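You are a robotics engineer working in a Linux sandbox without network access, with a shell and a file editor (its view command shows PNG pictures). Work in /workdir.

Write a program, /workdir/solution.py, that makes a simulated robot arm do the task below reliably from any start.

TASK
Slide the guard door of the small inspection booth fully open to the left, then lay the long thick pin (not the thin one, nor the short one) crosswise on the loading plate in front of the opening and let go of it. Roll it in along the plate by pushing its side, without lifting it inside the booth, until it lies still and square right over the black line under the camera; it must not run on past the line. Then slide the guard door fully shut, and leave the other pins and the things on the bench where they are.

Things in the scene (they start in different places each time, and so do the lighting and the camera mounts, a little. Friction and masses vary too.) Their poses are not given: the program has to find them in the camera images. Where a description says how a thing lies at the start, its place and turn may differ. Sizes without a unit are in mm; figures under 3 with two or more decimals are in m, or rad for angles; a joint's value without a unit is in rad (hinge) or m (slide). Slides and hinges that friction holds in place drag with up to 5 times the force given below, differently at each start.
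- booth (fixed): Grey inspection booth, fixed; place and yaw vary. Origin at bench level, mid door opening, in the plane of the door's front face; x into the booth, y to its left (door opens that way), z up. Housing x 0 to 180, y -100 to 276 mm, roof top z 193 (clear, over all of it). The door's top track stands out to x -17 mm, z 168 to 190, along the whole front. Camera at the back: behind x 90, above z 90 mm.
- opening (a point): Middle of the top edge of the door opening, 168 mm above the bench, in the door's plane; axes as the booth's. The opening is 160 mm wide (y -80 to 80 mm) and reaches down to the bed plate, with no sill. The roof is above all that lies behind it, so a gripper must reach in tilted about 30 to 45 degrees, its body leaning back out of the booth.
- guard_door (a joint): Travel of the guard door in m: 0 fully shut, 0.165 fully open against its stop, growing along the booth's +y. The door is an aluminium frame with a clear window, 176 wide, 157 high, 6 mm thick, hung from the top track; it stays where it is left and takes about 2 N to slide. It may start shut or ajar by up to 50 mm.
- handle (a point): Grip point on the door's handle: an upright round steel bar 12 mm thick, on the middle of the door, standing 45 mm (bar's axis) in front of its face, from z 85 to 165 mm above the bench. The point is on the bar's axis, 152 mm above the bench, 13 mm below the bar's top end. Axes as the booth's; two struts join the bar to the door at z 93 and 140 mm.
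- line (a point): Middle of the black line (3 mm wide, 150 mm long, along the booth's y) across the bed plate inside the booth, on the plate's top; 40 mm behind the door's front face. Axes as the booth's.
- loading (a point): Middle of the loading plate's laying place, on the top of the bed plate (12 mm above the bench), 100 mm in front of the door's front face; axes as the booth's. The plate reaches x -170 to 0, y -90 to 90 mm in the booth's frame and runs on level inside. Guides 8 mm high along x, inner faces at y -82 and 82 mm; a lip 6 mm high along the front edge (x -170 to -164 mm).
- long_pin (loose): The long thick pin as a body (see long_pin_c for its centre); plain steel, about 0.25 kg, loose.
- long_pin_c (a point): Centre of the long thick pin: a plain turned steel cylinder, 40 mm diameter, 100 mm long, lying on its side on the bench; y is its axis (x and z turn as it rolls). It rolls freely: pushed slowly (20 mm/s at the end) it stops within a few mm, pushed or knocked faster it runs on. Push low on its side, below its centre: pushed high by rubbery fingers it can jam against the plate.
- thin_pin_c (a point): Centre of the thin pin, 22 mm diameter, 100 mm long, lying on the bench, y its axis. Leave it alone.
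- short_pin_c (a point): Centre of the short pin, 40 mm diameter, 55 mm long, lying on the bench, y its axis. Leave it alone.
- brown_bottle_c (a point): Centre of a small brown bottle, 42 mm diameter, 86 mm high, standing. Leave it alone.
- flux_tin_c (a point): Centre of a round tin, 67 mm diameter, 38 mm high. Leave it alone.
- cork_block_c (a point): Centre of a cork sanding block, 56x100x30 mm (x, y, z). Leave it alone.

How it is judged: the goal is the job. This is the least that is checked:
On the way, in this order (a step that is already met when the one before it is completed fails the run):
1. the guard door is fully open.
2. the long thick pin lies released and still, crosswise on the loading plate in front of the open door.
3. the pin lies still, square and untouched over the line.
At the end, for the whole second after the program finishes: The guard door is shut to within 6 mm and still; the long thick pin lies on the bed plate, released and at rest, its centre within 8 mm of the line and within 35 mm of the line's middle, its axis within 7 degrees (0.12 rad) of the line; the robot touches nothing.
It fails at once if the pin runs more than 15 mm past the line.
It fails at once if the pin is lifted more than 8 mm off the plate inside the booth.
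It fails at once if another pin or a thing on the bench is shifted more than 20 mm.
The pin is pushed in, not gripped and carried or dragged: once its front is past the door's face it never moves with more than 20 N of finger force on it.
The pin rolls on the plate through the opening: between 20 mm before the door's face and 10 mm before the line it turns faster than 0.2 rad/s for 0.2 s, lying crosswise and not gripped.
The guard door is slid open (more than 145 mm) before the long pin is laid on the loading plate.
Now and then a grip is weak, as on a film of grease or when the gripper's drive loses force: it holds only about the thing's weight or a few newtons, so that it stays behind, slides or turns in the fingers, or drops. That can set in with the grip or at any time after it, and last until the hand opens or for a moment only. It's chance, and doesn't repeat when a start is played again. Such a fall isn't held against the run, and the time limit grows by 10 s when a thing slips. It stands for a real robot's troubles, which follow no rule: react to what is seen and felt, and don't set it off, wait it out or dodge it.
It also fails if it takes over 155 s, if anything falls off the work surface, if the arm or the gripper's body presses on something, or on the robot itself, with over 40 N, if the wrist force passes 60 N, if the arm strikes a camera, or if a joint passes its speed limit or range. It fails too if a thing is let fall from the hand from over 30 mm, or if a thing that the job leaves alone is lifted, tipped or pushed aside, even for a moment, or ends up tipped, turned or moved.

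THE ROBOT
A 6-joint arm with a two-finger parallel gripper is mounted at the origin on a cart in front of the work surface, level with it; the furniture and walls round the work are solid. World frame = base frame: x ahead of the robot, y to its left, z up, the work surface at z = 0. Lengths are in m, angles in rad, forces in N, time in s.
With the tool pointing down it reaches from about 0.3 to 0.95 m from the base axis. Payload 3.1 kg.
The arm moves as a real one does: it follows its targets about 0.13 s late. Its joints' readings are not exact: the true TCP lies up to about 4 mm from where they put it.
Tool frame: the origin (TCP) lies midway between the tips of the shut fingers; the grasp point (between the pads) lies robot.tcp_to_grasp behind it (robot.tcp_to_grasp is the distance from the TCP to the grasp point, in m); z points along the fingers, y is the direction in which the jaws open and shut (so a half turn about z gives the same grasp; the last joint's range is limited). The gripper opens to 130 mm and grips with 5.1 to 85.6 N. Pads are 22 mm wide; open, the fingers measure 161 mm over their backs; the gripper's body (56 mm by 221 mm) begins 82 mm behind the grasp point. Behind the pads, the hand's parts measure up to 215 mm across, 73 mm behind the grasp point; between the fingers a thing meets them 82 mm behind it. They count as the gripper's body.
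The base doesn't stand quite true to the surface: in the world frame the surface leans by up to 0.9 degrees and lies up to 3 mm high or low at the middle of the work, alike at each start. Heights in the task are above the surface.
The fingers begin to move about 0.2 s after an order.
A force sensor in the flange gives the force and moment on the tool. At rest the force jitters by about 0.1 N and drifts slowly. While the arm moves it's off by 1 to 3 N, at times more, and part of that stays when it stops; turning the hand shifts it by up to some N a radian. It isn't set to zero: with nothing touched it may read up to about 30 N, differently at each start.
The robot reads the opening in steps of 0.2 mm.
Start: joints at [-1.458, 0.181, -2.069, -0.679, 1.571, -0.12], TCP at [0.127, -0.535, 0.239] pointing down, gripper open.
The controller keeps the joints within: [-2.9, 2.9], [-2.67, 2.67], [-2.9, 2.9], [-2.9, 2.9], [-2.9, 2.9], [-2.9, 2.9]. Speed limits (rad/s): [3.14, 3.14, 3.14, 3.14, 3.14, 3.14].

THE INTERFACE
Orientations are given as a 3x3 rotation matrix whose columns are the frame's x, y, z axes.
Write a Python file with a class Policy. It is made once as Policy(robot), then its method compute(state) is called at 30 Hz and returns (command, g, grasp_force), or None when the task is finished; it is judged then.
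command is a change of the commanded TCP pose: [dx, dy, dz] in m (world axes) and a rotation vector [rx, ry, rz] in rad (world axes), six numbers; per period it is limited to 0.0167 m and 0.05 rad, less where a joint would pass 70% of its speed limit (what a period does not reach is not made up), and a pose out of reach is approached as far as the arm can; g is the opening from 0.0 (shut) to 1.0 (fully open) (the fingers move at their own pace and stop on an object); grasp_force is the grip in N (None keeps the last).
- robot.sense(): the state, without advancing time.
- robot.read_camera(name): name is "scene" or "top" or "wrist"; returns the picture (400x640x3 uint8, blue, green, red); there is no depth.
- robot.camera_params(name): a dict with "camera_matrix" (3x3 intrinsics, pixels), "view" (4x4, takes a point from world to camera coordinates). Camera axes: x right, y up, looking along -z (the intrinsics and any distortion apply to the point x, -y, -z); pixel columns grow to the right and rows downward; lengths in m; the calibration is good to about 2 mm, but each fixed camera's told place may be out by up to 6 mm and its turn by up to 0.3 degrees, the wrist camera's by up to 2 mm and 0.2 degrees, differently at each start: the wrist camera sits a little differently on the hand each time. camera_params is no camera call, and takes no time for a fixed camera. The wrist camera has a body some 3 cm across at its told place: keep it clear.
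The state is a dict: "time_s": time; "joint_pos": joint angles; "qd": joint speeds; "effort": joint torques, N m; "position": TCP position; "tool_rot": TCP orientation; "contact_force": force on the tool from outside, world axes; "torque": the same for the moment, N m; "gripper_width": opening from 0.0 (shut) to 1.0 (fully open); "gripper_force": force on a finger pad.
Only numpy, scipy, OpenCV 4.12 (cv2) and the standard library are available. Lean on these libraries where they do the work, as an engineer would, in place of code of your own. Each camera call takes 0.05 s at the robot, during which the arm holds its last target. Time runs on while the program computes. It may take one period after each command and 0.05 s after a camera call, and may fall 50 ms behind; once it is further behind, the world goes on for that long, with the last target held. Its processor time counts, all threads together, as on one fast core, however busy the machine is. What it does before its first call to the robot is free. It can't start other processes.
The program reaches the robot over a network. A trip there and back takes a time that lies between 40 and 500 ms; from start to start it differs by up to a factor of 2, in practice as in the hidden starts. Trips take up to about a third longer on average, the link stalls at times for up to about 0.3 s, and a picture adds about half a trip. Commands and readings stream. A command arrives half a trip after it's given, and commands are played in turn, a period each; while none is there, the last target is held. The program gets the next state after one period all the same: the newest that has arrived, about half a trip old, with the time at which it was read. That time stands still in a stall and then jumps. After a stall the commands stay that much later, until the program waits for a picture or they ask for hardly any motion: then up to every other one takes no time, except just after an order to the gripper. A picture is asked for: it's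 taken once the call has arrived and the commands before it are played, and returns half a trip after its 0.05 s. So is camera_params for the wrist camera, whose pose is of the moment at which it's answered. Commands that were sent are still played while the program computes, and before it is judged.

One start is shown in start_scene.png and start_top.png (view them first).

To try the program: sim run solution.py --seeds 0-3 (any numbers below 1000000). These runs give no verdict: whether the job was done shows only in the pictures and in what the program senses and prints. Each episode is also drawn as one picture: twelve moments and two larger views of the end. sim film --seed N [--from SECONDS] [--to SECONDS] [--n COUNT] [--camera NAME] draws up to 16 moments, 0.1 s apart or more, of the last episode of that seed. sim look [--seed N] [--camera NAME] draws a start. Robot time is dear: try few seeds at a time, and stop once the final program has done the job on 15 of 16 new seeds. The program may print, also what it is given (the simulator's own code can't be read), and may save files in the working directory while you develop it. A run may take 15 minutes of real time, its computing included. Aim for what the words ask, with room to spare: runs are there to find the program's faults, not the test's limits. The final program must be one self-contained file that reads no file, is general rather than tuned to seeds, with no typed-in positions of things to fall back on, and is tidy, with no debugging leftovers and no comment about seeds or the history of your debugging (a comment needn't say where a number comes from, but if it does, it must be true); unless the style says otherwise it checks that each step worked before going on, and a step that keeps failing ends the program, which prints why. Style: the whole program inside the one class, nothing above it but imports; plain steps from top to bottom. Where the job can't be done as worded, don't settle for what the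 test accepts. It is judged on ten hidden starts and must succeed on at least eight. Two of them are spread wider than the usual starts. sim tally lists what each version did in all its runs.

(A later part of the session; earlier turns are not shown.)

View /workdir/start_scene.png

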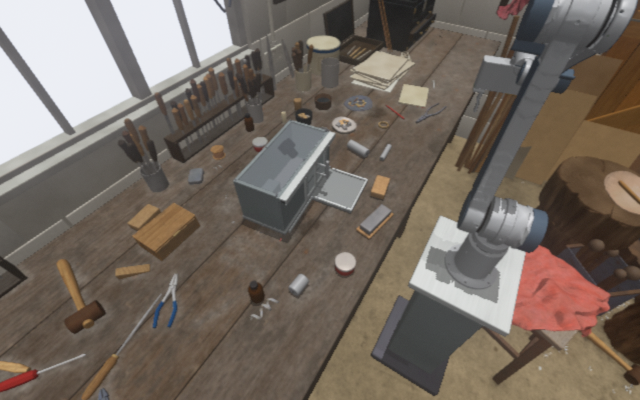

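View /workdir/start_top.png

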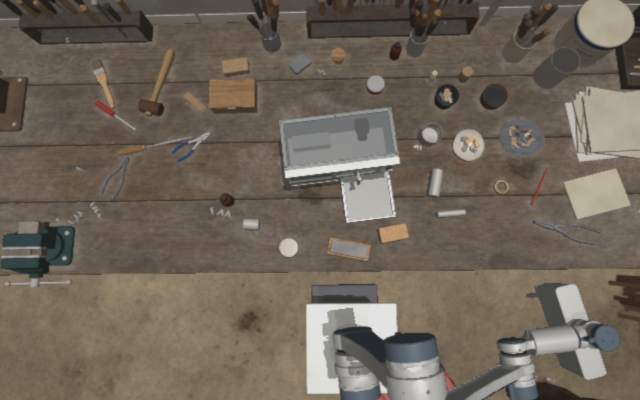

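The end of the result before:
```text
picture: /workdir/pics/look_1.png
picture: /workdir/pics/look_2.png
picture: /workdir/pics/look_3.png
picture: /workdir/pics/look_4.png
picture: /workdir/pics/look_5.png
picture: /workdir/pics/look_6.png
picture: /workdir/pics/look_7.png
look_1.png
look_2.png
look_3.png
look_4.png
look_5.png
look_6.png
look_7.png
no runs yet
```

```bash
cd /workdir; python3 -c "
import cv2,numpy as np
ims=[cv2.imread(f'pics/look_{i}.png') for i in range(1,8)]
print([i.shape for i in ims])
cv2.imwrite('m.png',np.vstack([np.hstack(ims[i:i+2]) for i in (0,2,4)]))"
```

View /workdir/m.png

View /workdir/pics/look_7.png

```text
[(400, 640, 3), (400, 640, 3), (400, 640, 3), (400, 640, 3), (400, 640, 3), (400, 640, 3), (400, 640, 3)]
```

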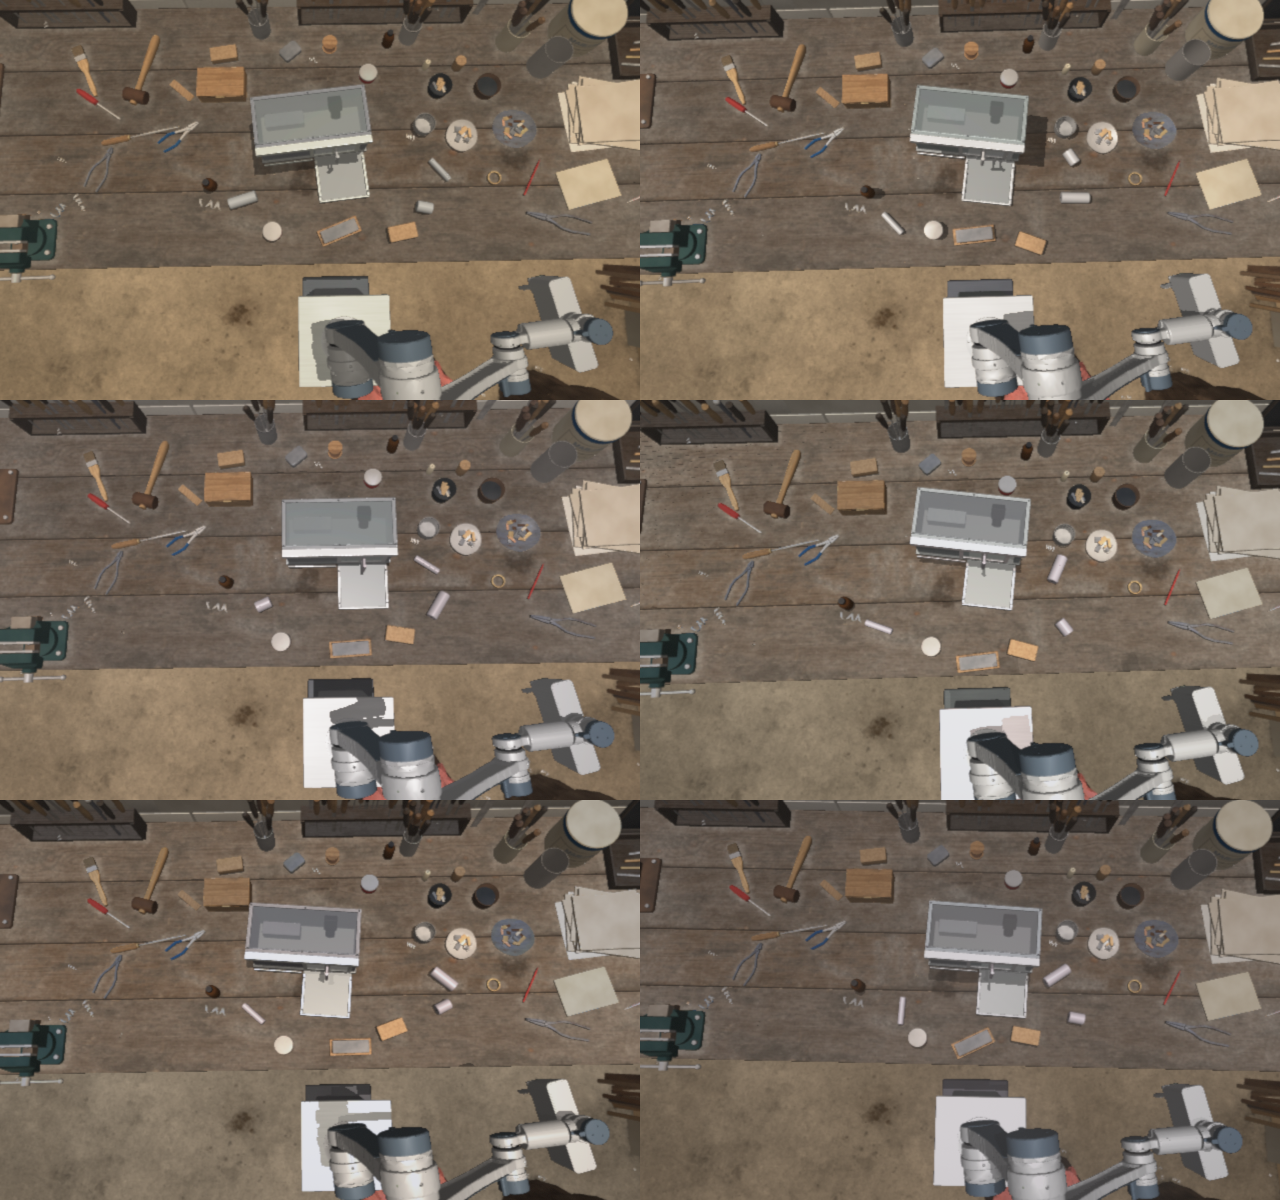

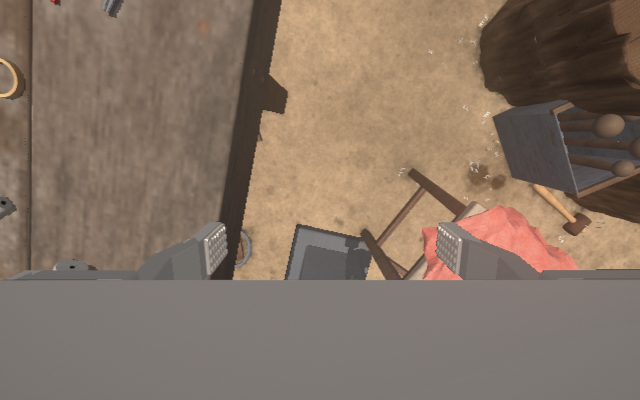

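```bash
cd /workdir; mkdir -p d; cat > probe0.py <<'E'
import numpy as np, cv2, pickle, time
class Policy:
    def __init__(s, robot):
        s.r=robot; s.g=s.run()
    def compute(s, st):
        s.st=st
        return next(s.g,None)
    def run(s):
        np.set_printoptions(precision=4,suppress=True)
        r=s.r
        print(s.st, r.tcp_to_grasp, [a for a in dir(r) if not a.startswith('_')])
        D={}
        for n in ('top','scene','wrist'):
            p=r.camera_params(n); t0=r.sense()['time_s']; im=r.read_camera(n); print(n,p,t0,r.sense()['time_s'])
            D[n]=(p,im)
        D['st']=s.st
        L=[]
        for i in range(60):
            c=[0.008,0.004,0.004,0.01,0.01,0.01] if i<25 else [0]*6
            yield c,1.0 if i<10 else 0.0,20
            L.append(s.st)
            print(i,s.st['time_s'],s.st['position'],s.st['gripper_width'],s.st['contact_force'])
        D['L']=L
        D['w2']=(r.camera_params('wrist'),r.read_camera('wrist'),r.sense())
        pickle.dump(D,open('d/p0.pkl','wb'))
E
sim run probe0.py --seeds 0
```

```text
seed 0: ran (7.76 s)
  peaks (forces smoothed over 0.04 s; joint_speed as a share of its limit): {'wrist_N': 5.13, 'joint_speed': 0.32}
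  printed:
    {'time_s': 0.0, 'joint_pos': array([-1.4596,  0.1848, -2.0735, -0.6768,  1.5707, -0.1201]), 'qd': array([-0.    ,  0.0021, -0.0028,  0.0024, -0.0007, -0.    ]), 'effort': array([  0.0529, -21.5467,  14.6738,  -4.359 ,   0.3005,   0.0022]), 'position': array([ 0.1258, -0.5328,  0.2339]), 'tool_rot': array([[ 0.2293, -0.9734, -0.0013],
           [-0.9733, -0.2293,  0.0106],
           [-0.0106, -0.0011, -0.9999]]), 'contact_force': array([  7.6456,  14.1261, -23.6249]), 'torque': array([ 0.4809, -0.0353,  0.1351]), 'gripper_force': 0.0, 'gripper_width': 1.0005599018254334} 0.0115 ['MotionError', 'camera_params', 'read_camera', 'sense', 'tcp_to_grasp']
    top {'camera_matrix': array([[393.7309,   0.    , 322.8647],
           [  0.    , 393.7309, 194.2698],
           [  0.    ,   0.    ,   1.    ]]), 'view': array([[ 0.0026, -1.    , -0.0067,  0.0886],
           [ 0.9877,  0.0015,  0.1562, -0.5345],
           [-0.1562, -0.007 ,  0.9877, -1.3513],
           [ 0.    ,  0.    ,  0.    ,  1.    ]])} 0.0 0.575
    scene {'camera_matrix': array([[310.0696,   0.    , 323.9803],
           [  0.    , 310.0696, 197.7285],
           [  0.    ,   0.    ,   1.    ]]), 'view': array([[-0.893 , -0.4499, -0.0119,  0.4645],
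           [ 0.3354, -0.683 ,  0.6489, -0.1995],
           [-0.3   ,  0.5755,  0.7608, -0.9948],
           [ 0.    ,  0.    ,  0.    ,  1.    ]])} 0.575 1.4083
    wrist {'camera_matrix': array([[299.8608,   0.    , 322.2174],
           [  0.    , 299.8608, 197.5856],
           [  0.    ,   0.    ,   1.    ]]), 'view': array([[-0.9735, -0.2285, -0.0016,  0.0077],
           [ 0.2225, -0.9462, -0.2348, -0.501 ],
           [ 0.0521, -0.229 ,  0.972 , -0.5442],
           [ 0.    ,  0.    ,  0.    ,  1.    ]])} 1.975 2.825
    0 2.8583 [ 0.1258 -0.5328  0.234 ] 1.0005599018254334 [  7.8253  13.7523 -23.4786]
    1 2.8917 [ 0.1258 -0.5328  0.2339] 1.0005599018254334 [  7.8848  13.4197 -23.5917]
    2 2.95 [ 0.1258 -0.5328  0.234 ] 1.0005599018254334 [  7.8714  13.6777 -23.6486]
    3 2.9667 [ 0.1258 -0.5328  0.234 ] 1.0005599018254334 [  7.8375  13.7125 -23.3235]
    4 2.975 [ 0.1258 -0.5328  0.2339] 1.0005599018254334 [  7.7557  13.487  -23.552 ]
    5 3.0083 [ 0.1258 -0.5328  0.234 ] 1.0005599018254334 [  8.0035  13.6666 -23.3807]
    6 3.0417 [ 0.1258 -0.5328  0.2339] 1.0005599018254334 [  7.8307  13.7167 -23.6144]
    7 3.125 [ 0.1258 -0.5328  0.234 ] 1.0005599018254334 [  8.092   13.8084 -23.6931]
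    8 3.1583 [ 0.1258 -0.5328  0.2339] 1.0005599018254334 [  7.9099  13.6661 -23.8572]
    9 3.1833 [ 0.1258 -0.5328  0.234 ] 1.0005599018254334 [  7.9729  13.6062 -23.7526]
    10 3.1917 [ 0.1258 -0.5328  0.234 ] 1.0005599018254334 [  8.0773  13.5249 -23.7583]
    11 3.225 [ 0.1258 -0.5328  0.234 ] 1.0005599018254334 [  8.1064  13.5371 -23.6137]
    12 3.2583 [ 0.1258 -0.5328  0.2339] 1.0005599018254334 [  7.9945  13.8009 -23.5726]
    13 3.325 [ 0.1258 -0.5328  0.234 ] 1.0005599018254334 [  8.0156  13.6128 -23.5821]
    14 3.35 [ 0.1258 -0.5328  0.234 ] 1.0005599018254334 [  8.0301  13.6696 -23.3198]
    15 3.3833 [ 0.1258 -0.5328  0.234 ] 1.0005599018254334 [  7.9239  13.6534 -23.7459]
    16 3.4 [ 0.1258 -0.5328  0.234 ] 1.0005599018254334 [  8.0103  13.6655 -23.5814]
    17 3.4333 [ 0.1261 -0.5325  0.2339] 1.0005599018254334 [  4.2653  12.297  -23.6155]
    18 3.4667 [ 0.1282 -0.5305  0.2342] 1.0005599018254334 [  2.7296  14.2774 -25.433 ]
    19 3.5083 [ 0.1342 -0.5274  0.2367] 1.0005599018254334 [  5.9162  14.682  -26.2693]
    20 3.5417 [ 0.1405 -0.5246  0.2399] 1.0005599018254334 [  6.1602  13.5721 -26.1   ]
    21 3.5833 [ 0.1495 -0.5207  0.2446] 1.0005599018254334 [  7.0988  14.0983 -23.6168]
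    22 3.6167 [ 0.1572 -0.5176  0.2484] 1.0005599018254334 [  6.3075  13.0073 -24.5127]
    23 3.6583 [ 0.1667 -0.5132  0.2526] 1.0005599018254334 [  6.0972  13.6327 -24.491 ]
    24 3.6917 [ 0.1739 -0.51    0.2559] 1.0005599018254334 [  9.8547  14.2141 -22.6485]
    25 3.7083 [ 0.177  -0.5085  0.2573] 1.0005599018254334 [ 10.8059  14.4017 -22.5385]
    26 3.7417 [ 0.1815 -0.5058  0.26  ] 1.0005599018254334 [  5.549   14.1274 -23.8997]
    27 3.7833 [ 0.1869 -0.5024  0.2636] 1.0005599018254334 [  5.082   13.014  -23.3086]
    28 3.8167 [ 0.1938 -0.4989  0.267 ] 1.0005599018254334 [  7.7623  13.8149 -23.6723]
    29 3.8417 [ 0.1999 -0.4961  0.2698] 1.0005599018254334 [  6.1854  14.4388 -23.074 ]
    30 3.875 [ 0.2083 -0.4922  0.2736] 1.0005599018254334 [  7.3155  14.8829 -23.0313]
    31 3.9083 [ 0.2161 -0.4884  0.2776] 1.0005599018254334 [  7.4902  14.3851 -24.51  ]
    32 3.95 [ 0.2259 -0.4835  0.2832] 1.0005599018254334 [  5.6863  14.9843 -23.7087]
    33 3.9833 [ 0.234  -0.4796  0.2878] 0.9741908268139287 [  5.1147  14.888  -21.363 ]
    34 3.9833 [ 0.234  -0.4796  0.2878] 0.9741908268139287 [  5.1147  14.888  -21.363 ]
    35 4.0167 [ 0.242  -0.4757  0.2921] 0.9214526767909189 [  5.4559  16.2026 -22.004 ]
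    36 4.05 [ 0.2499 -0.4718  0.2963] 0.8584598864856573 [  6.2124  14.5592 -22.7848]
    37 4.125 [ 0.2678 -0.4628  0.3054] 0.6943856419696273 [  6.1742  12.3293 -23.1397]
    38 4.1583 [ 0.2758 -0.4588  0.3094] 0.6196732627703636 [  6.0558  12.2518 -23.2251]
    39 4.1917 [ 0.2838 -0.4548  0.3134] 0.5434959349593497 [  6.4715  13.1194 -22.4714]
    40 4.2083 [ 0.2878 -0.4529  0.3154] 0.5054072710538428 [  7.3407  14.0767 -22.3173]
    41 4.2417 [ 0.2958 -0.4489  0.3195] 0.42922994324282865 [  6.0557  13.2514 -21.4587]
    42 4.2917 [ 0.3077 -0.443   0.3255] 0.31349900291455746 [  5.3924  14.6659 -22.1252]
    43 4.325 [ 0.3157 -0.4394  0.3291] 0.2373216751035435 [  5.3025  13.2539 -21.1613]
    44 4.3583 [ 0.3219 -0.4361  0.3317] 0.16114434729252955 [ 11.5363  17.3911 -22.1017]
    45 4.3917 [ 0.3243 -0.4348  0.3332] 0.08643196809326585 [  5.4283  14.2675 -21.5563]
    46 4.4167 [ 0.3255 -0.434   0.3338] 0.0512732014112594 [  6.1014  15.1175 -22.191 ]
    47 4.45 [ 0.3265 -0.4333  0.3344] 0.02490412639975457 [  7.2036  15.2261 -22.8501]
    48 4.4833 [ 0.3267 -0.4332  0.3349] 0.013184537505752417 [  5.945   14.7109 -22.0657]
    49 4.5167 [ 0.3268 -0.4333  0.3354] 0.005859794447001074 [  5.8572  14.1046 -22.0446]
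    50 4.55 [ 0.3269 -0.4335  0.3359] 0.002929897223500537 [  6.0818  14.5595 -21.8963]
    51 4.5917 [ 0.3269 -0.4338  0.3364] 0.002929897223500537 [  5.7595  14.1823 -22.1673]
    52 4.625 [ 0.3269 -0.434   0.3367] 0.002929897223500537 [  5.2885  13.9536 -22.016 ]
    53 4.6333 [ 0.3269 -0.434   0.3368] 0.002929897223500537 [  5.3436  14.4525 -22.0435]
    54 4.6583 [ 0.3269 -0.4341  0.3369] 0.002929897223500537 [  5.2544  14.0749 -22.1496]
    55 4.6917 [ 0.3269 -0.4343  0.3371] 0.002929897223500537 [  5.074   14.1962 -22.1002]
    56 4.75 [ 0.3269 -0.4345  0.3374] 0.002929897223500537 [  5.3199  14.0019 -21.9538]
    57 4.7917 [ 0.3269 -0.4346  0.3376] 0.002929897223500537 [  5.131   14.1923 -22.4522]
    58 4.825 [ 0.327  -0.4347  0.3377] 0.002929897223500537 [  5.2278  14.3873 -22.5489]
    59 4.85 [ 0.327  -0.4348  0.3377] 0.002929897223500537 [  5.3984  13.9921 -22.5021]
seed 0 drawn, picture: /workdir/pics/film_1_0.png
1 run
```

```bash
cd /workdir; python3 -c "
import cv2,numpy as np,pickle
D=pickle.load(open('d/p0.pkl','rb'))
a=cv2.resize(D['top'][1][80:280,190:510],None,fx=4,fy=4,interpolation=cv2.INTER_CUBIC)
b=cv2.resize(D['scene'][1][110:310,150:470],None,fx=4,fy=4,interpolation=cv2.INTER_CUBIC)
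cv2.imwrite('m.png',np.vstack([a,b]))
np.set_printoptions(precision=4,suppress=True)
for p,st in ((D['wrist'][0],D['st']),(D['w2'][0],D['w2'][2])):
    T=np.eye(4);T[:3,:3]=st['tool_rot'];T[:3,3]=st['position']
    print(np.linalg.inv(p['view']@T))
print(np.linalg.inv(D['top'][0]['view']),np.linalg.inv(D['scene'][0]['view']))
"
```

View /workdir/m.png

View /workdir/pics/film_1_0.png

```text
[[-0.0007  0.9745  0.2245  0.0654]
 [ 1.      0.0006  0.0006 -0.0065]
 [ 0.0005  0.2245 -0.9745 -0.1781]
 [ 0.      0.      0.      1.    ]]
[[-0.0006  0.9744  0.225   0.0655]
 [ 1.      0.0006  0.0005 -0.0065]
 [ 0.0004  0.225  -0.9744 -0.1779]
 [ 0.      0.      0.      1.    ]]
[[ 0.0026  0.9877 -0.1562  0.3167]
 [-1.      0.0015 -0.007   0.08  ]
 [-0.0067  0.1562  0.9877  1.4188]
 [ 0.      0.      0.      1.    ]] [[-0.893   0.3354 -0.3     0.1833]
 [-0.4499 -0.683   0.5755  0.6452]
 [-0.0119  0.6489  0.7608  0.8918]
 [ 0.      0.      0.      1.    ]]
```

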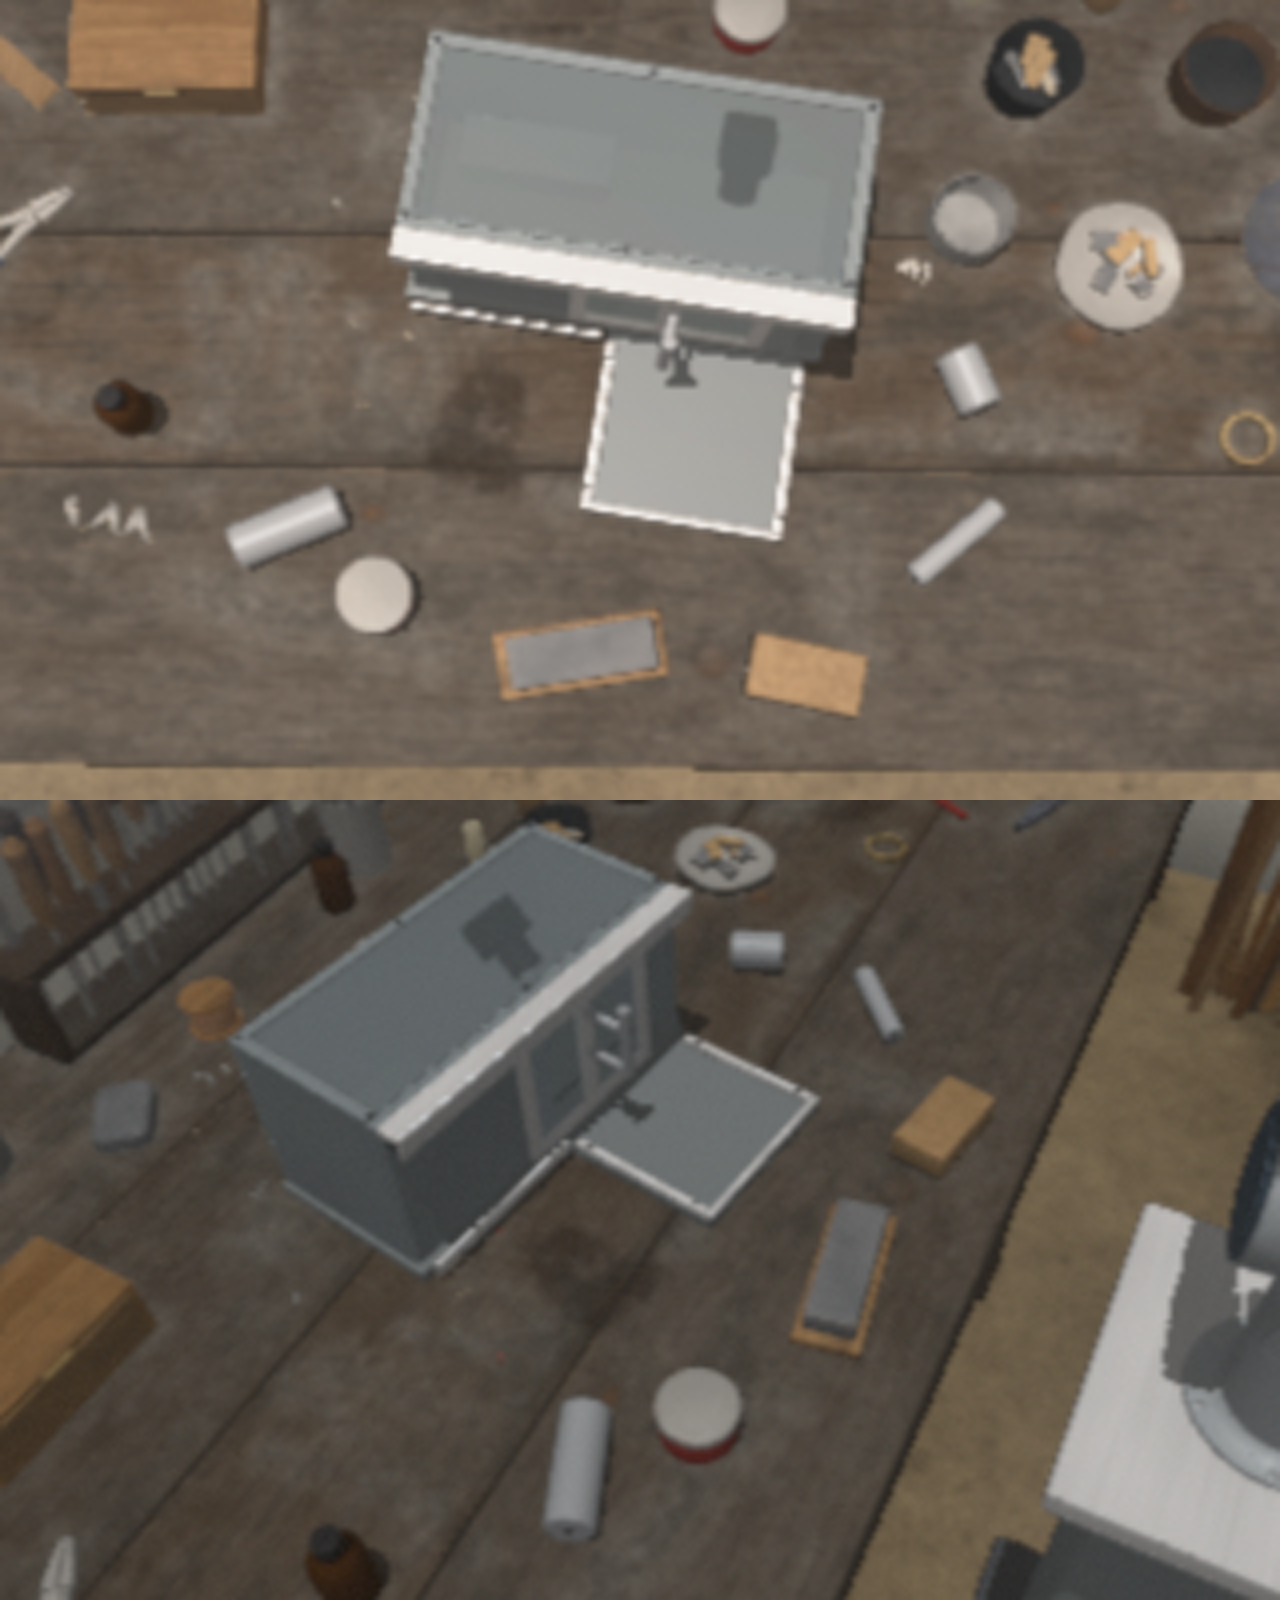

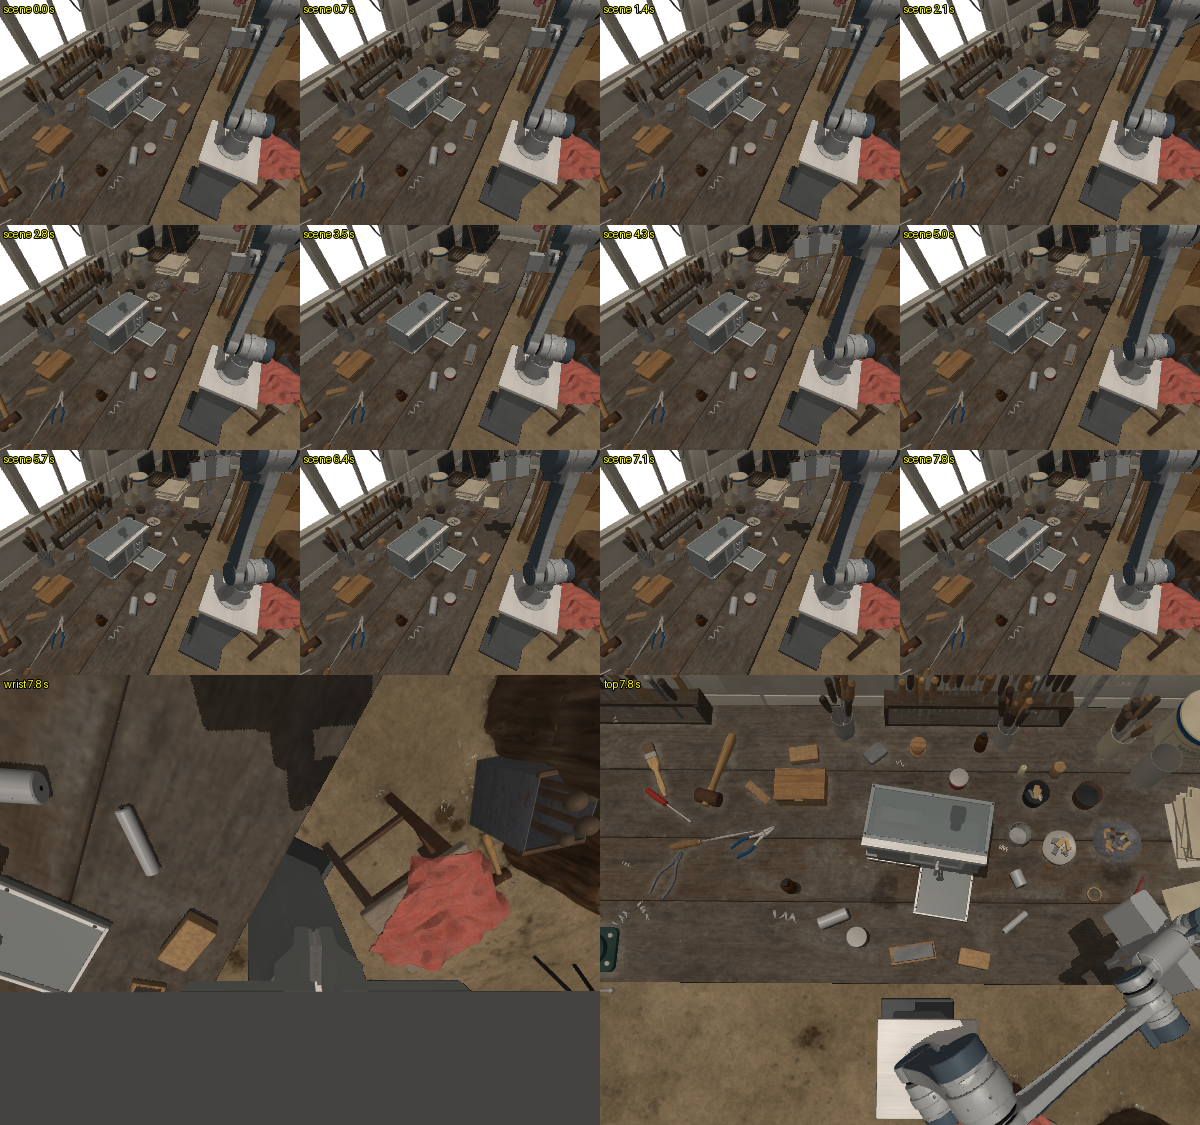

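```bash
cd /workdir; mkdir -p looks; for s in $(seq 10 49); do f=$(sim look --seed $s --camera top | awk '{print $2}'); cp $f looks/top_$s.png; done; ls looks | wc -l; python3 -c "
import cv2,numpy as np
ims=[cv2.imread(f'looks/top_{i}.png')[70:290,180:510] for i in range(10,50)]
cv2.imwrite('m.png',np.vstack([np.hstack(ims[i:i+5]) for i in range(0,40,5)]))"
```

View /workdir/m.png

```text
40
```

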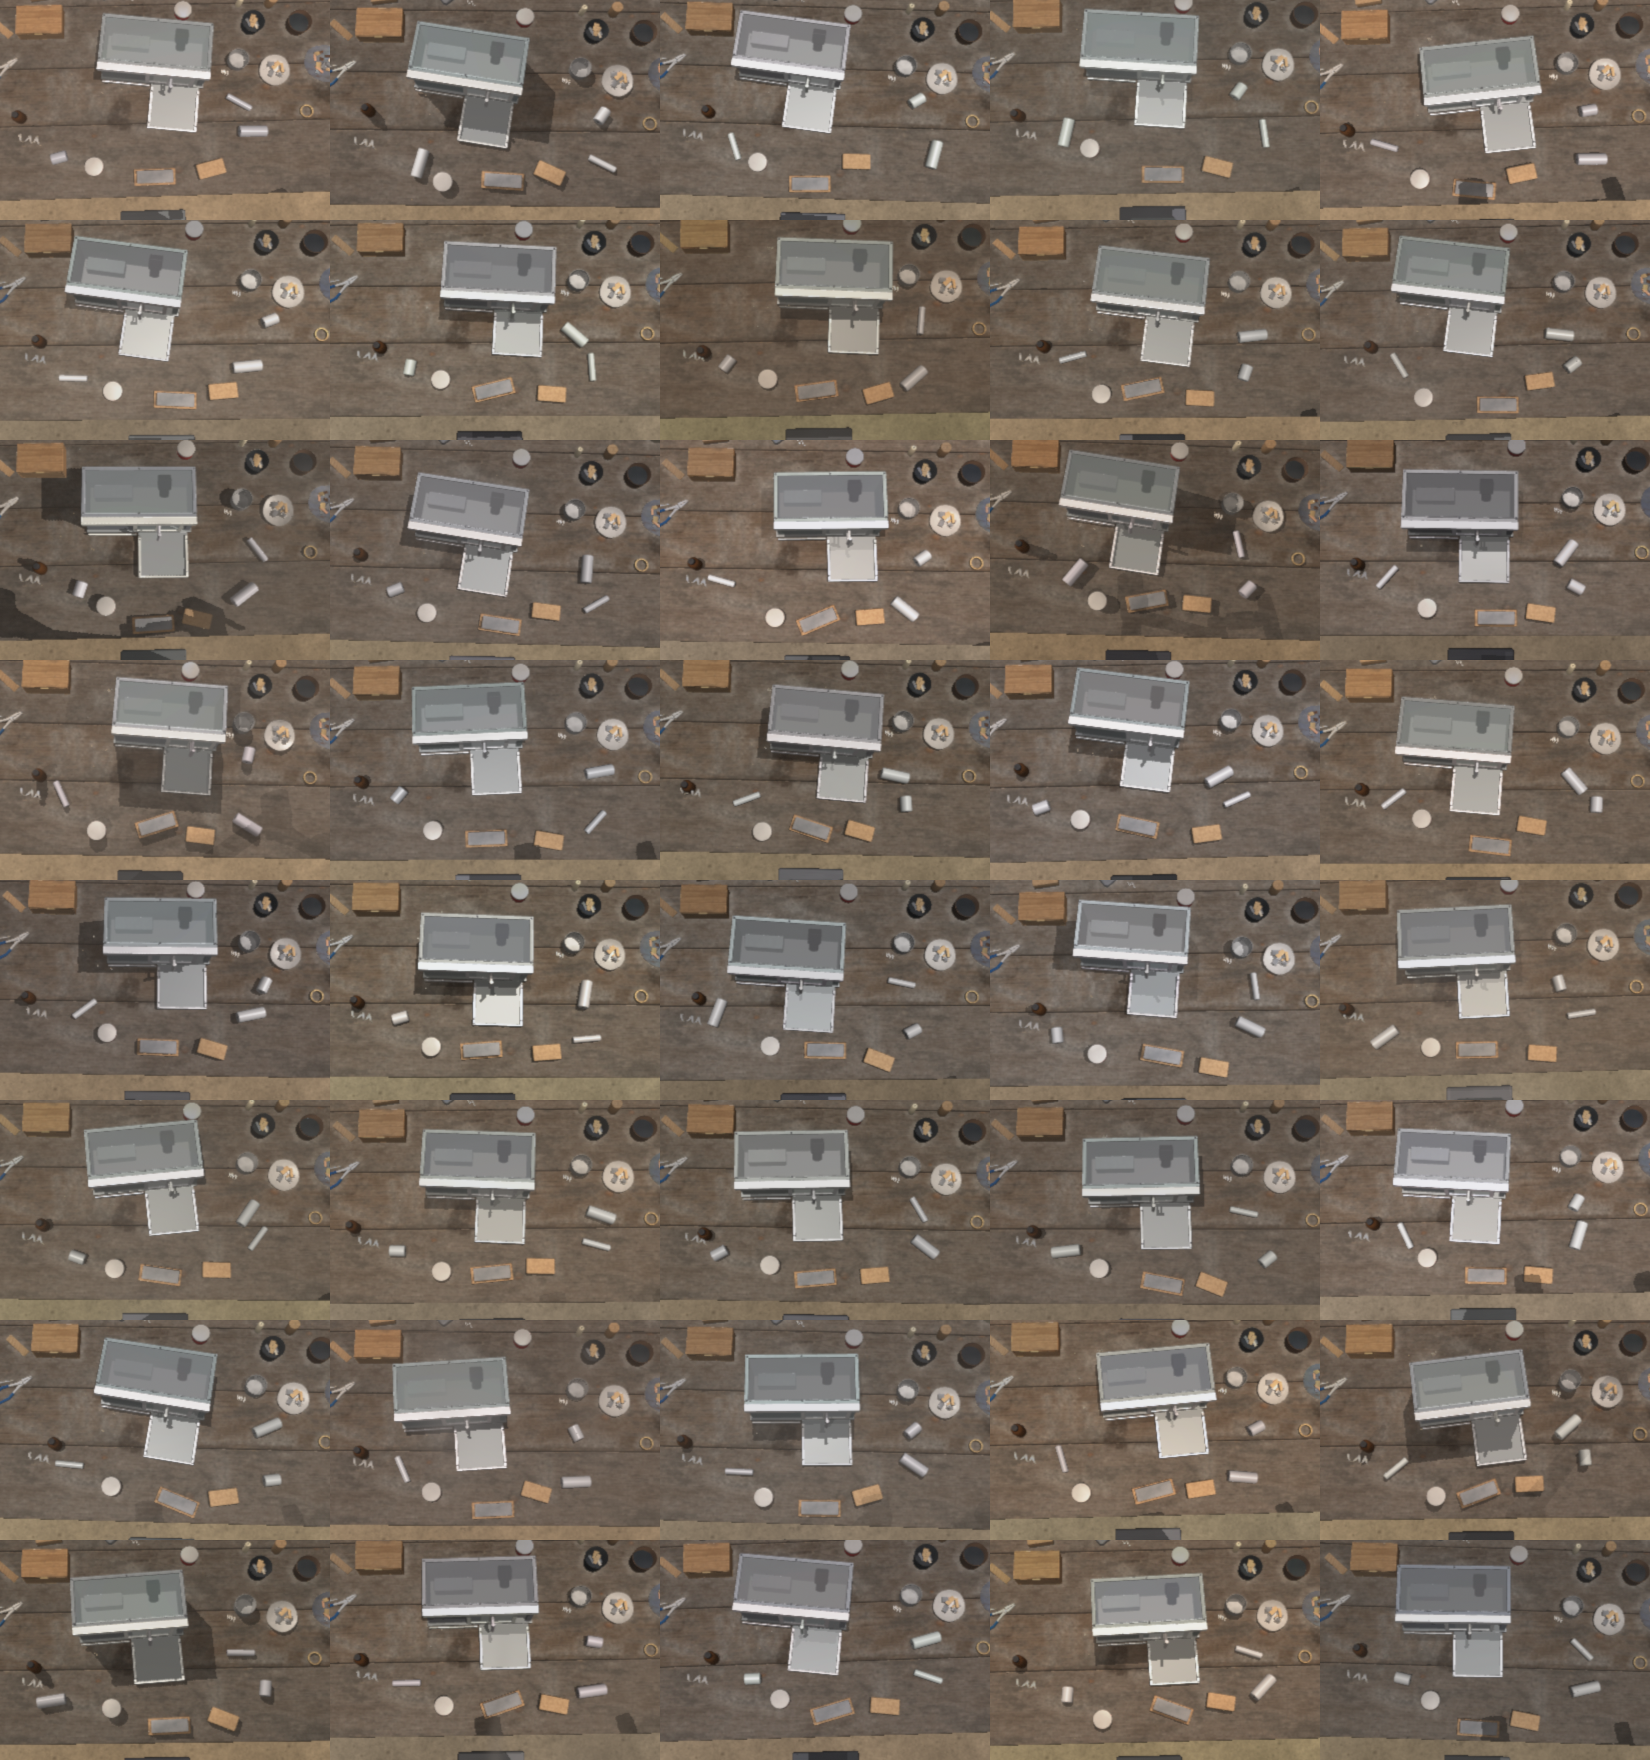

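```bash
cd /workdir; cat > dev_top.py <<'E'
import cv2,numpy as np,pickle,time
D=pickle.load(open('d/p0.pkl','rb')); cp=D['top'][0]
P=cp['camera_matrix']@np.diag([1,-1,-1.])@cp['view'][:3]
CELL=0.004; X0,Y0=0.2,-0.65; NX,NY=175,325
def plan(img,P,z):
    H=P@np.array([[0,CELL,X0],[CELL,0,Y0],[0,0,z],[0,0,1]])
    return cv2.warpPerspective(img,H,(NY,NX),flags=cv2.INTER_LINEAR|cv2.WARP_INVERSE_MAP,borderMode=cv2.BORDER_REPLICATE)
def boxmean(f,yaw,x0,x1,y0,y1):
    n=int(np.hypot(max(abs(x0),abs(x1)),max(abs(y0),abs(y1)))/CELL)+2
    X,Y=np.mgrid[-n:n+1,-n:n+1]*CELL
    c,s=np.cos(yaw),np.sin(yaw); u=c*X+s*Y; v=-s*X+c*Y
    k=np.clip(np.minimum(u-x0,x1-u)/CELL+.5,0,1)*np.clip(np.minimum(v-y0,y1-v)/CELL+.5,0,1)
    return cv2.filter2D(f,-1,(k/k.sum()).astype(np.float32))
def booth(img):
    f=np.log(img[...,0].astype(np.float32)+10)
    lo,hi=plan(f,P,.018),plan(f,P,.192)
    best=(-9,)
    for yaw in np.radians(np.arange(-30,31,2.)):
        tr=boxmean(hi,yaw,-.015,.010,-.1,.276)
        sc=tr-np.maximum(boxmean(hi,yaw,-.035,-.02,-.1,.276),boxmean(hi,yaw,.03,.05,-.1,.276))
        for a,b in (((-.17,-.02,.082,.09),(-.17,-.02,.095,.11)),((-.17,-.02,-.09,-.082),(-.17,-.02,-.11,-.095)),((-.17,-.164,-.09,.09),(-.19,-.175,-.09,.09))):
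            sc+=boxmean(lo,yaw,*a)-boxmean(lo,yaw,*b)
        i,j=np.unravel_index(sc.argmax(),sc.shape)
        best=max(best,(sc[i,j],X0+i*CELL,Y0+j*CELL,yaw))
    return best
def pins(img):
    g=img.astype(np.float32)+10
    f=np.log(g[...,0])+2*np.log(g[...,0]/g[...,2])
    f=plan(f,P,.025)
    S=[];yaws=np.radians(np.arange(0,180,7.5))
    for yaw in yaws:
        ins=np.min([boxmean(f,yaw,a,b,c,d) for a,b in((-.017,-.008),(.008,.017)) for c,d in((-.046,-.025),(-.025,.025),(.025,.046))],0)
        out=np.max([boxmean(f,yaw,*b) for b in((-.034,-.025,-.05,.05),(.025,.034,-.05,.05),(-.02,.02,.056,.066),(-.02,.02,-.066,-.056))],0)
        S.append(ins-out)
    S=np.array(S);m=S.max(0);R=[]
    for k in range(3):
        i,j=np.unravel_index(m.argmax(),m.shape)
        R.append((m[i,j],X0+i*CELL,Y0+j*CELL,yaws[S[:,i,j].argmax()])); cv2.circle(m,(int(j),int(i)),12,-9,-1)
    return R
def pr(X):
    h=np.c_[X,np.ones(len(X))]@P.T; return h[:,:2]/h[:,2:]
if __name__=='__main__':
    np.set_printoptions(precision=3,suppress=True);ims=[]
    for s in range(10,50):
        im=cv2.imread(f'looks/top_{s}.png');t=time.process_time();b=booth(im);t1=time.process_time();R=pins(im)
        c,sn=np.cos(b[3]),np.sin(b[3]);d=np.array(R[0][1:3])-b[1:3]
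        print(s,np.array(b),np.array(R[0]),np.array(R[1]),np.array([c*d[0]+sn*d[1],-sn*d[0]+c*d[1]]),round(t1-t,2),round(time.process_time()-t1,2))
        for (sc,x,y,a),bx,z in((b,(-.17,0,-.09,.09),.018),(b,(-.017,.18,-.1,.276),.192),(R[0],(-.025,.025,-.055,.055),.025)):
            c,sn=np.cos(a),np.sin(a)
            X=np.array([[x+c*u-sn*v,y+sn*u+c*v,z] for u,v in((bx[0],bx[2]),(bx[1],bx[2]),(bx[1],bx[3]),(bx[0],bx[3]))])
            cv2.polylines(im,[pr(X).round().astype(np.int32)],True,(0,0,255))
        ims.append(im[70:290,180:510])
    cv2.imwrite('m.png',np.vstack([np.hstack(ims[i:i+5]) for i in range(0,40,5)]))
E
python3 dev_top.py
```

View /workdir/m.png

```text
10 [ 2.48   0.688 -0.026 -0.07 ] [ 0.922  0.516 -0.306  0.   ] [ 0.253  0.724 -0.378  2.618] [-0.152 -0.291] 0.8 0.54
11 [ 2.743  0.636  0.03  -0.175] [0.82  0.404 0.282 1.309] [ 0.299  0.68  -0.426  2.749] [-0.272  0.208] 0.68 0.53
12 [ 2.685  0.692  0.058 -0.105] [ 0.774  0.428 -0.374  1.309] [ 0.264  0.692 -0.406  2.749] [-0.217 -0.457] 0.66 0.53
13 [ 2.763  0.704 -0.018 -0.07 ] [0.686 0.512 0.33  1.309] [ 0.359  0.2   -0.07   1.571] [-0.216  0.334] 0.66 0.53
14 [ 2.672  0.616 -0.062  0.105] [ 0.833  0.416 -0.366  0.   ] [ 0.255  0.708 -0.414  2.749] [-0.231 -0.281] 0.66 0.52
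15 [ 2.426  0.66   0.066 -0.14 ] [ 0.827  0.46  -0.286  0.131] [ 0.272  0.2   -0.022  0.   ] [-0.149 -0.376] 0.64 0.5
16 [ 2.65   0.672 -0.078 -0.07 ] [ 0.756  0.58  -0.274  2.487] [ 0.277  0.716 -0.418  2.749] [-0.078 -0.202] 0.63 0.53
17 [ 2.5    0.68  -0.094 -0.035] [ 0.657  0.42  -0.302  0.654] [ 0.263  0.732 -0.426  2.88 ] [-0.253 -0.217] 0.65 0.54
18 [ 2.557  0.64  -0.042 -0.105] [ 0.726  0.572 -0.342  0.131] [0.327 0.492 0.306 0.262] [-0.036 -0.305] 0.68 0.53
19 [ 2.696  0.676  0.054 -0.105] [ 0.712  0.576 -0.258  3.011] [ 0.261  0.712 -0.402  2.749] [-0.067 -0.321] 0.67 0.53
20 [2.684 0.664 0.018 0.   ] [ 0.661  0.432 -0.274  0.654] [ 0.227  0.596 -0.322  2.225] [-0.232 -0.292] 0.65 0.52
21 [ 2.315  0.608  0.034 -0.14 ] [ 0.669  0.524 -0.318  1.44 ] [ 0.31   0.896 -0.518  1.309] [-0.034 -0.36 ] 0.66 0.52
22 [ 2.649  0.652 -0.086  0.   ] [ 0.985  0.38  -0.27   2.487] [ 0.332  0.896 -0.538  1.571] [-0.272 -0.184] 0.65 0.52
23 [ 2.965  0.684  0.066 -0.14 ] [0.782 0.512 0.298 0.916] [ 0.326  0.732 -0.65   1.571] [-0.203  0.206] 0.65 0.51
24 [2.585 0.648 0.014 0.   ] [ 0.914  0.584 -0.282  0.916] [ 0.279  0.72  -0.438  2.88 ] [-0.064 -0.296] 0.65 0.53
25 [ 2.035  0.676 -0.074 -0.07 ] [ 0.62   0.4   -0.278  2.618] [ 0.337  0.2   -0.65   0.   ] [-0.261 -0.223] 0.67 0.55
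26 [2.527 0.676 0.014 0.07 ] [ 0.639  0.584 -0.362  0.131] [ 0.285  0.708 -0.406  2.618] [-0.118 -0.369] 0.68 0.57
27 [ 2.323  0.652 -0.058 -0.07 ] [ 0.891  0.572 -0.242  2.88 ] [ 0.283  0.708 -0.394  2.749] [-0.067 -0.189] 0.7 0.57
28 [ 2.894  0.692  0.026 -0.14 ] [ 0.814  0.568 -0.218  0.524] [ 0.318  0.716 -0.394  2.88 ] [-0.089 -0.259] 0.69 0.55
29 [ 2.738  0.608  0.038 -0.07 ] [ 0.939  0.552 -0.31   2.225] [0.287 0.484 0.342 0.654] [-0.032 -0.351] 0.69 0.54
30 [ 2.564  0.696 -0.05   0.   ] [ 0.778  0.504 -0.298  0.262] [ 0.305  0.708 -0.418  2.749] [-0.192 -0.248] 0.65 0.53
31 [2.927 0.636 0.002 0.   ] [ 0.698  0.576 -0.314  1.44 ] [ 0.312  0.704 -0.402  2.88 ] [-0.06  -0.316] 0.66 0.53
32 [ 2.569  0.616  0.062 -0.07 ] [0.636 0.508 0.398 1.178] [ 0.272  0.704 -0.398  2.749] [-0.131  0.328] 0.66 0.55
33 [ 2.707  0.668  0.01  -0.07 ] [ 0.727  0.46  -0.326  2.618] [ 0.289  0.688 -0.43   2.749] [-0.184 -0.35 ] 0.66 0.53
34 [2.658 0.664 0.026 0.07 ] [0.709 0.424 0.366 0.654] [ 0.26   0.74  -0.414  2.88 ] [-0.216  0.356] 0.66 0.51
35 [ 2.398  0.676 -0.002  0.105] [ 0.681  0.584 -0.29   0.916] [ 0.276  0.704 -0.41   2.618] [-0.122 -0.277] 0.61 0.49
36 [ 2.494  0.644 -0.01  -0.035] [ 0.782  0.576 -0.37   2.749] [ 0.271  0.696 -0.43   2.749] [-0.055 -0.362] 0.61 0.51
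37 [2.79  0.652 0.042 0.035] [ 0.828  0.46  -0.346  2.487] [ 0.267  0.688 -0.422  2.749] [-0.205 -0.381] 0.63 0.5
38 [ 2.449  0.624 -0.026  0.   ] [0.623 0.444 0.33  0.131] [ 0.263  0.692 -0.434  2.749] [-0.18   0.356] 0.62 0.5
39 [ 2.663  0.644  0.042 -0.035] [ 0.885  0.5   -0.322  1.178] [ 0.266  0.732 -0.43   2.749] [-0.131 -0.369] 0.63 0.5
40 [ 2.741  0.648 -0.03  -0.175] [ 0.702  0.6   -0.354  0.393] [ 0.307  0.688 -0.446  2.749] [ 0.009 -0.327] 0.63 0.51
41 [2.669 0.62  0.07  0.07 ] [ 0.67   0.404 -0.274  0.   ] [ 0.244  0.896 -0.53   1.571] [-0.239 -0.328] 0.63 0.53
42 [2.54  0.636 0.006 0.   ] [ 0.686  0.464 -0.31   2.487] [ 0.308  0.672 -0.414  2.749] [-0.172 -0.316] 0.66 0.54
43 [ 2.802  0.668 -0.074  0.105] [ 0.73   0.424 -0.298  3.011] [ 0.337  0.824 -0.65   0.   ] [-0.266 -0.197] 0.62 0.5
44 [ 2.55   0.644 -0.026  0.14 ] [ 0.717  0.604 -0.29   0.654] [ 0.279  0.712 -0.43   2.88 ] [-0.076 -0.256] 0.62 0.49
45 [2.75  0.644 0.046 0.07 ] [0.665 0.412 0.414 0.131] [ 0.415  0.2   -0.65   0.   ] [-0.206  0.383] 0.66 0.54
46 [ 2.807  0.696 -0.022  0.035] [ 0.892  0.444 -0.334  0.131] [ 0.253  0.728 -0.43   2.88 ] [-0.263 -0.303] 0.67 0.54
47 [ 3.02   0.68   0.038 -0.105] [ 0.745  0.628 -0.354  0.262] [ 0.311  0.756 -0.65   1.571] [-0.011 -0.395] 0.68 0.54
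48 [ 2.506  0.64  -0.05   0.07 ] [ 0.821  0.46  -0.374  0.785] [ 0.321  0.7   -0.41   2.88 ] [-0.202 -0.311] 0.68 0.54
49 [3.004 0.664 0.038 0.   ] [ 0.718  0.452 -0.35   0.262] [0.274 0.316 0.058 2.88 ] [-0.212 -0.388] 0.67 0.53
```

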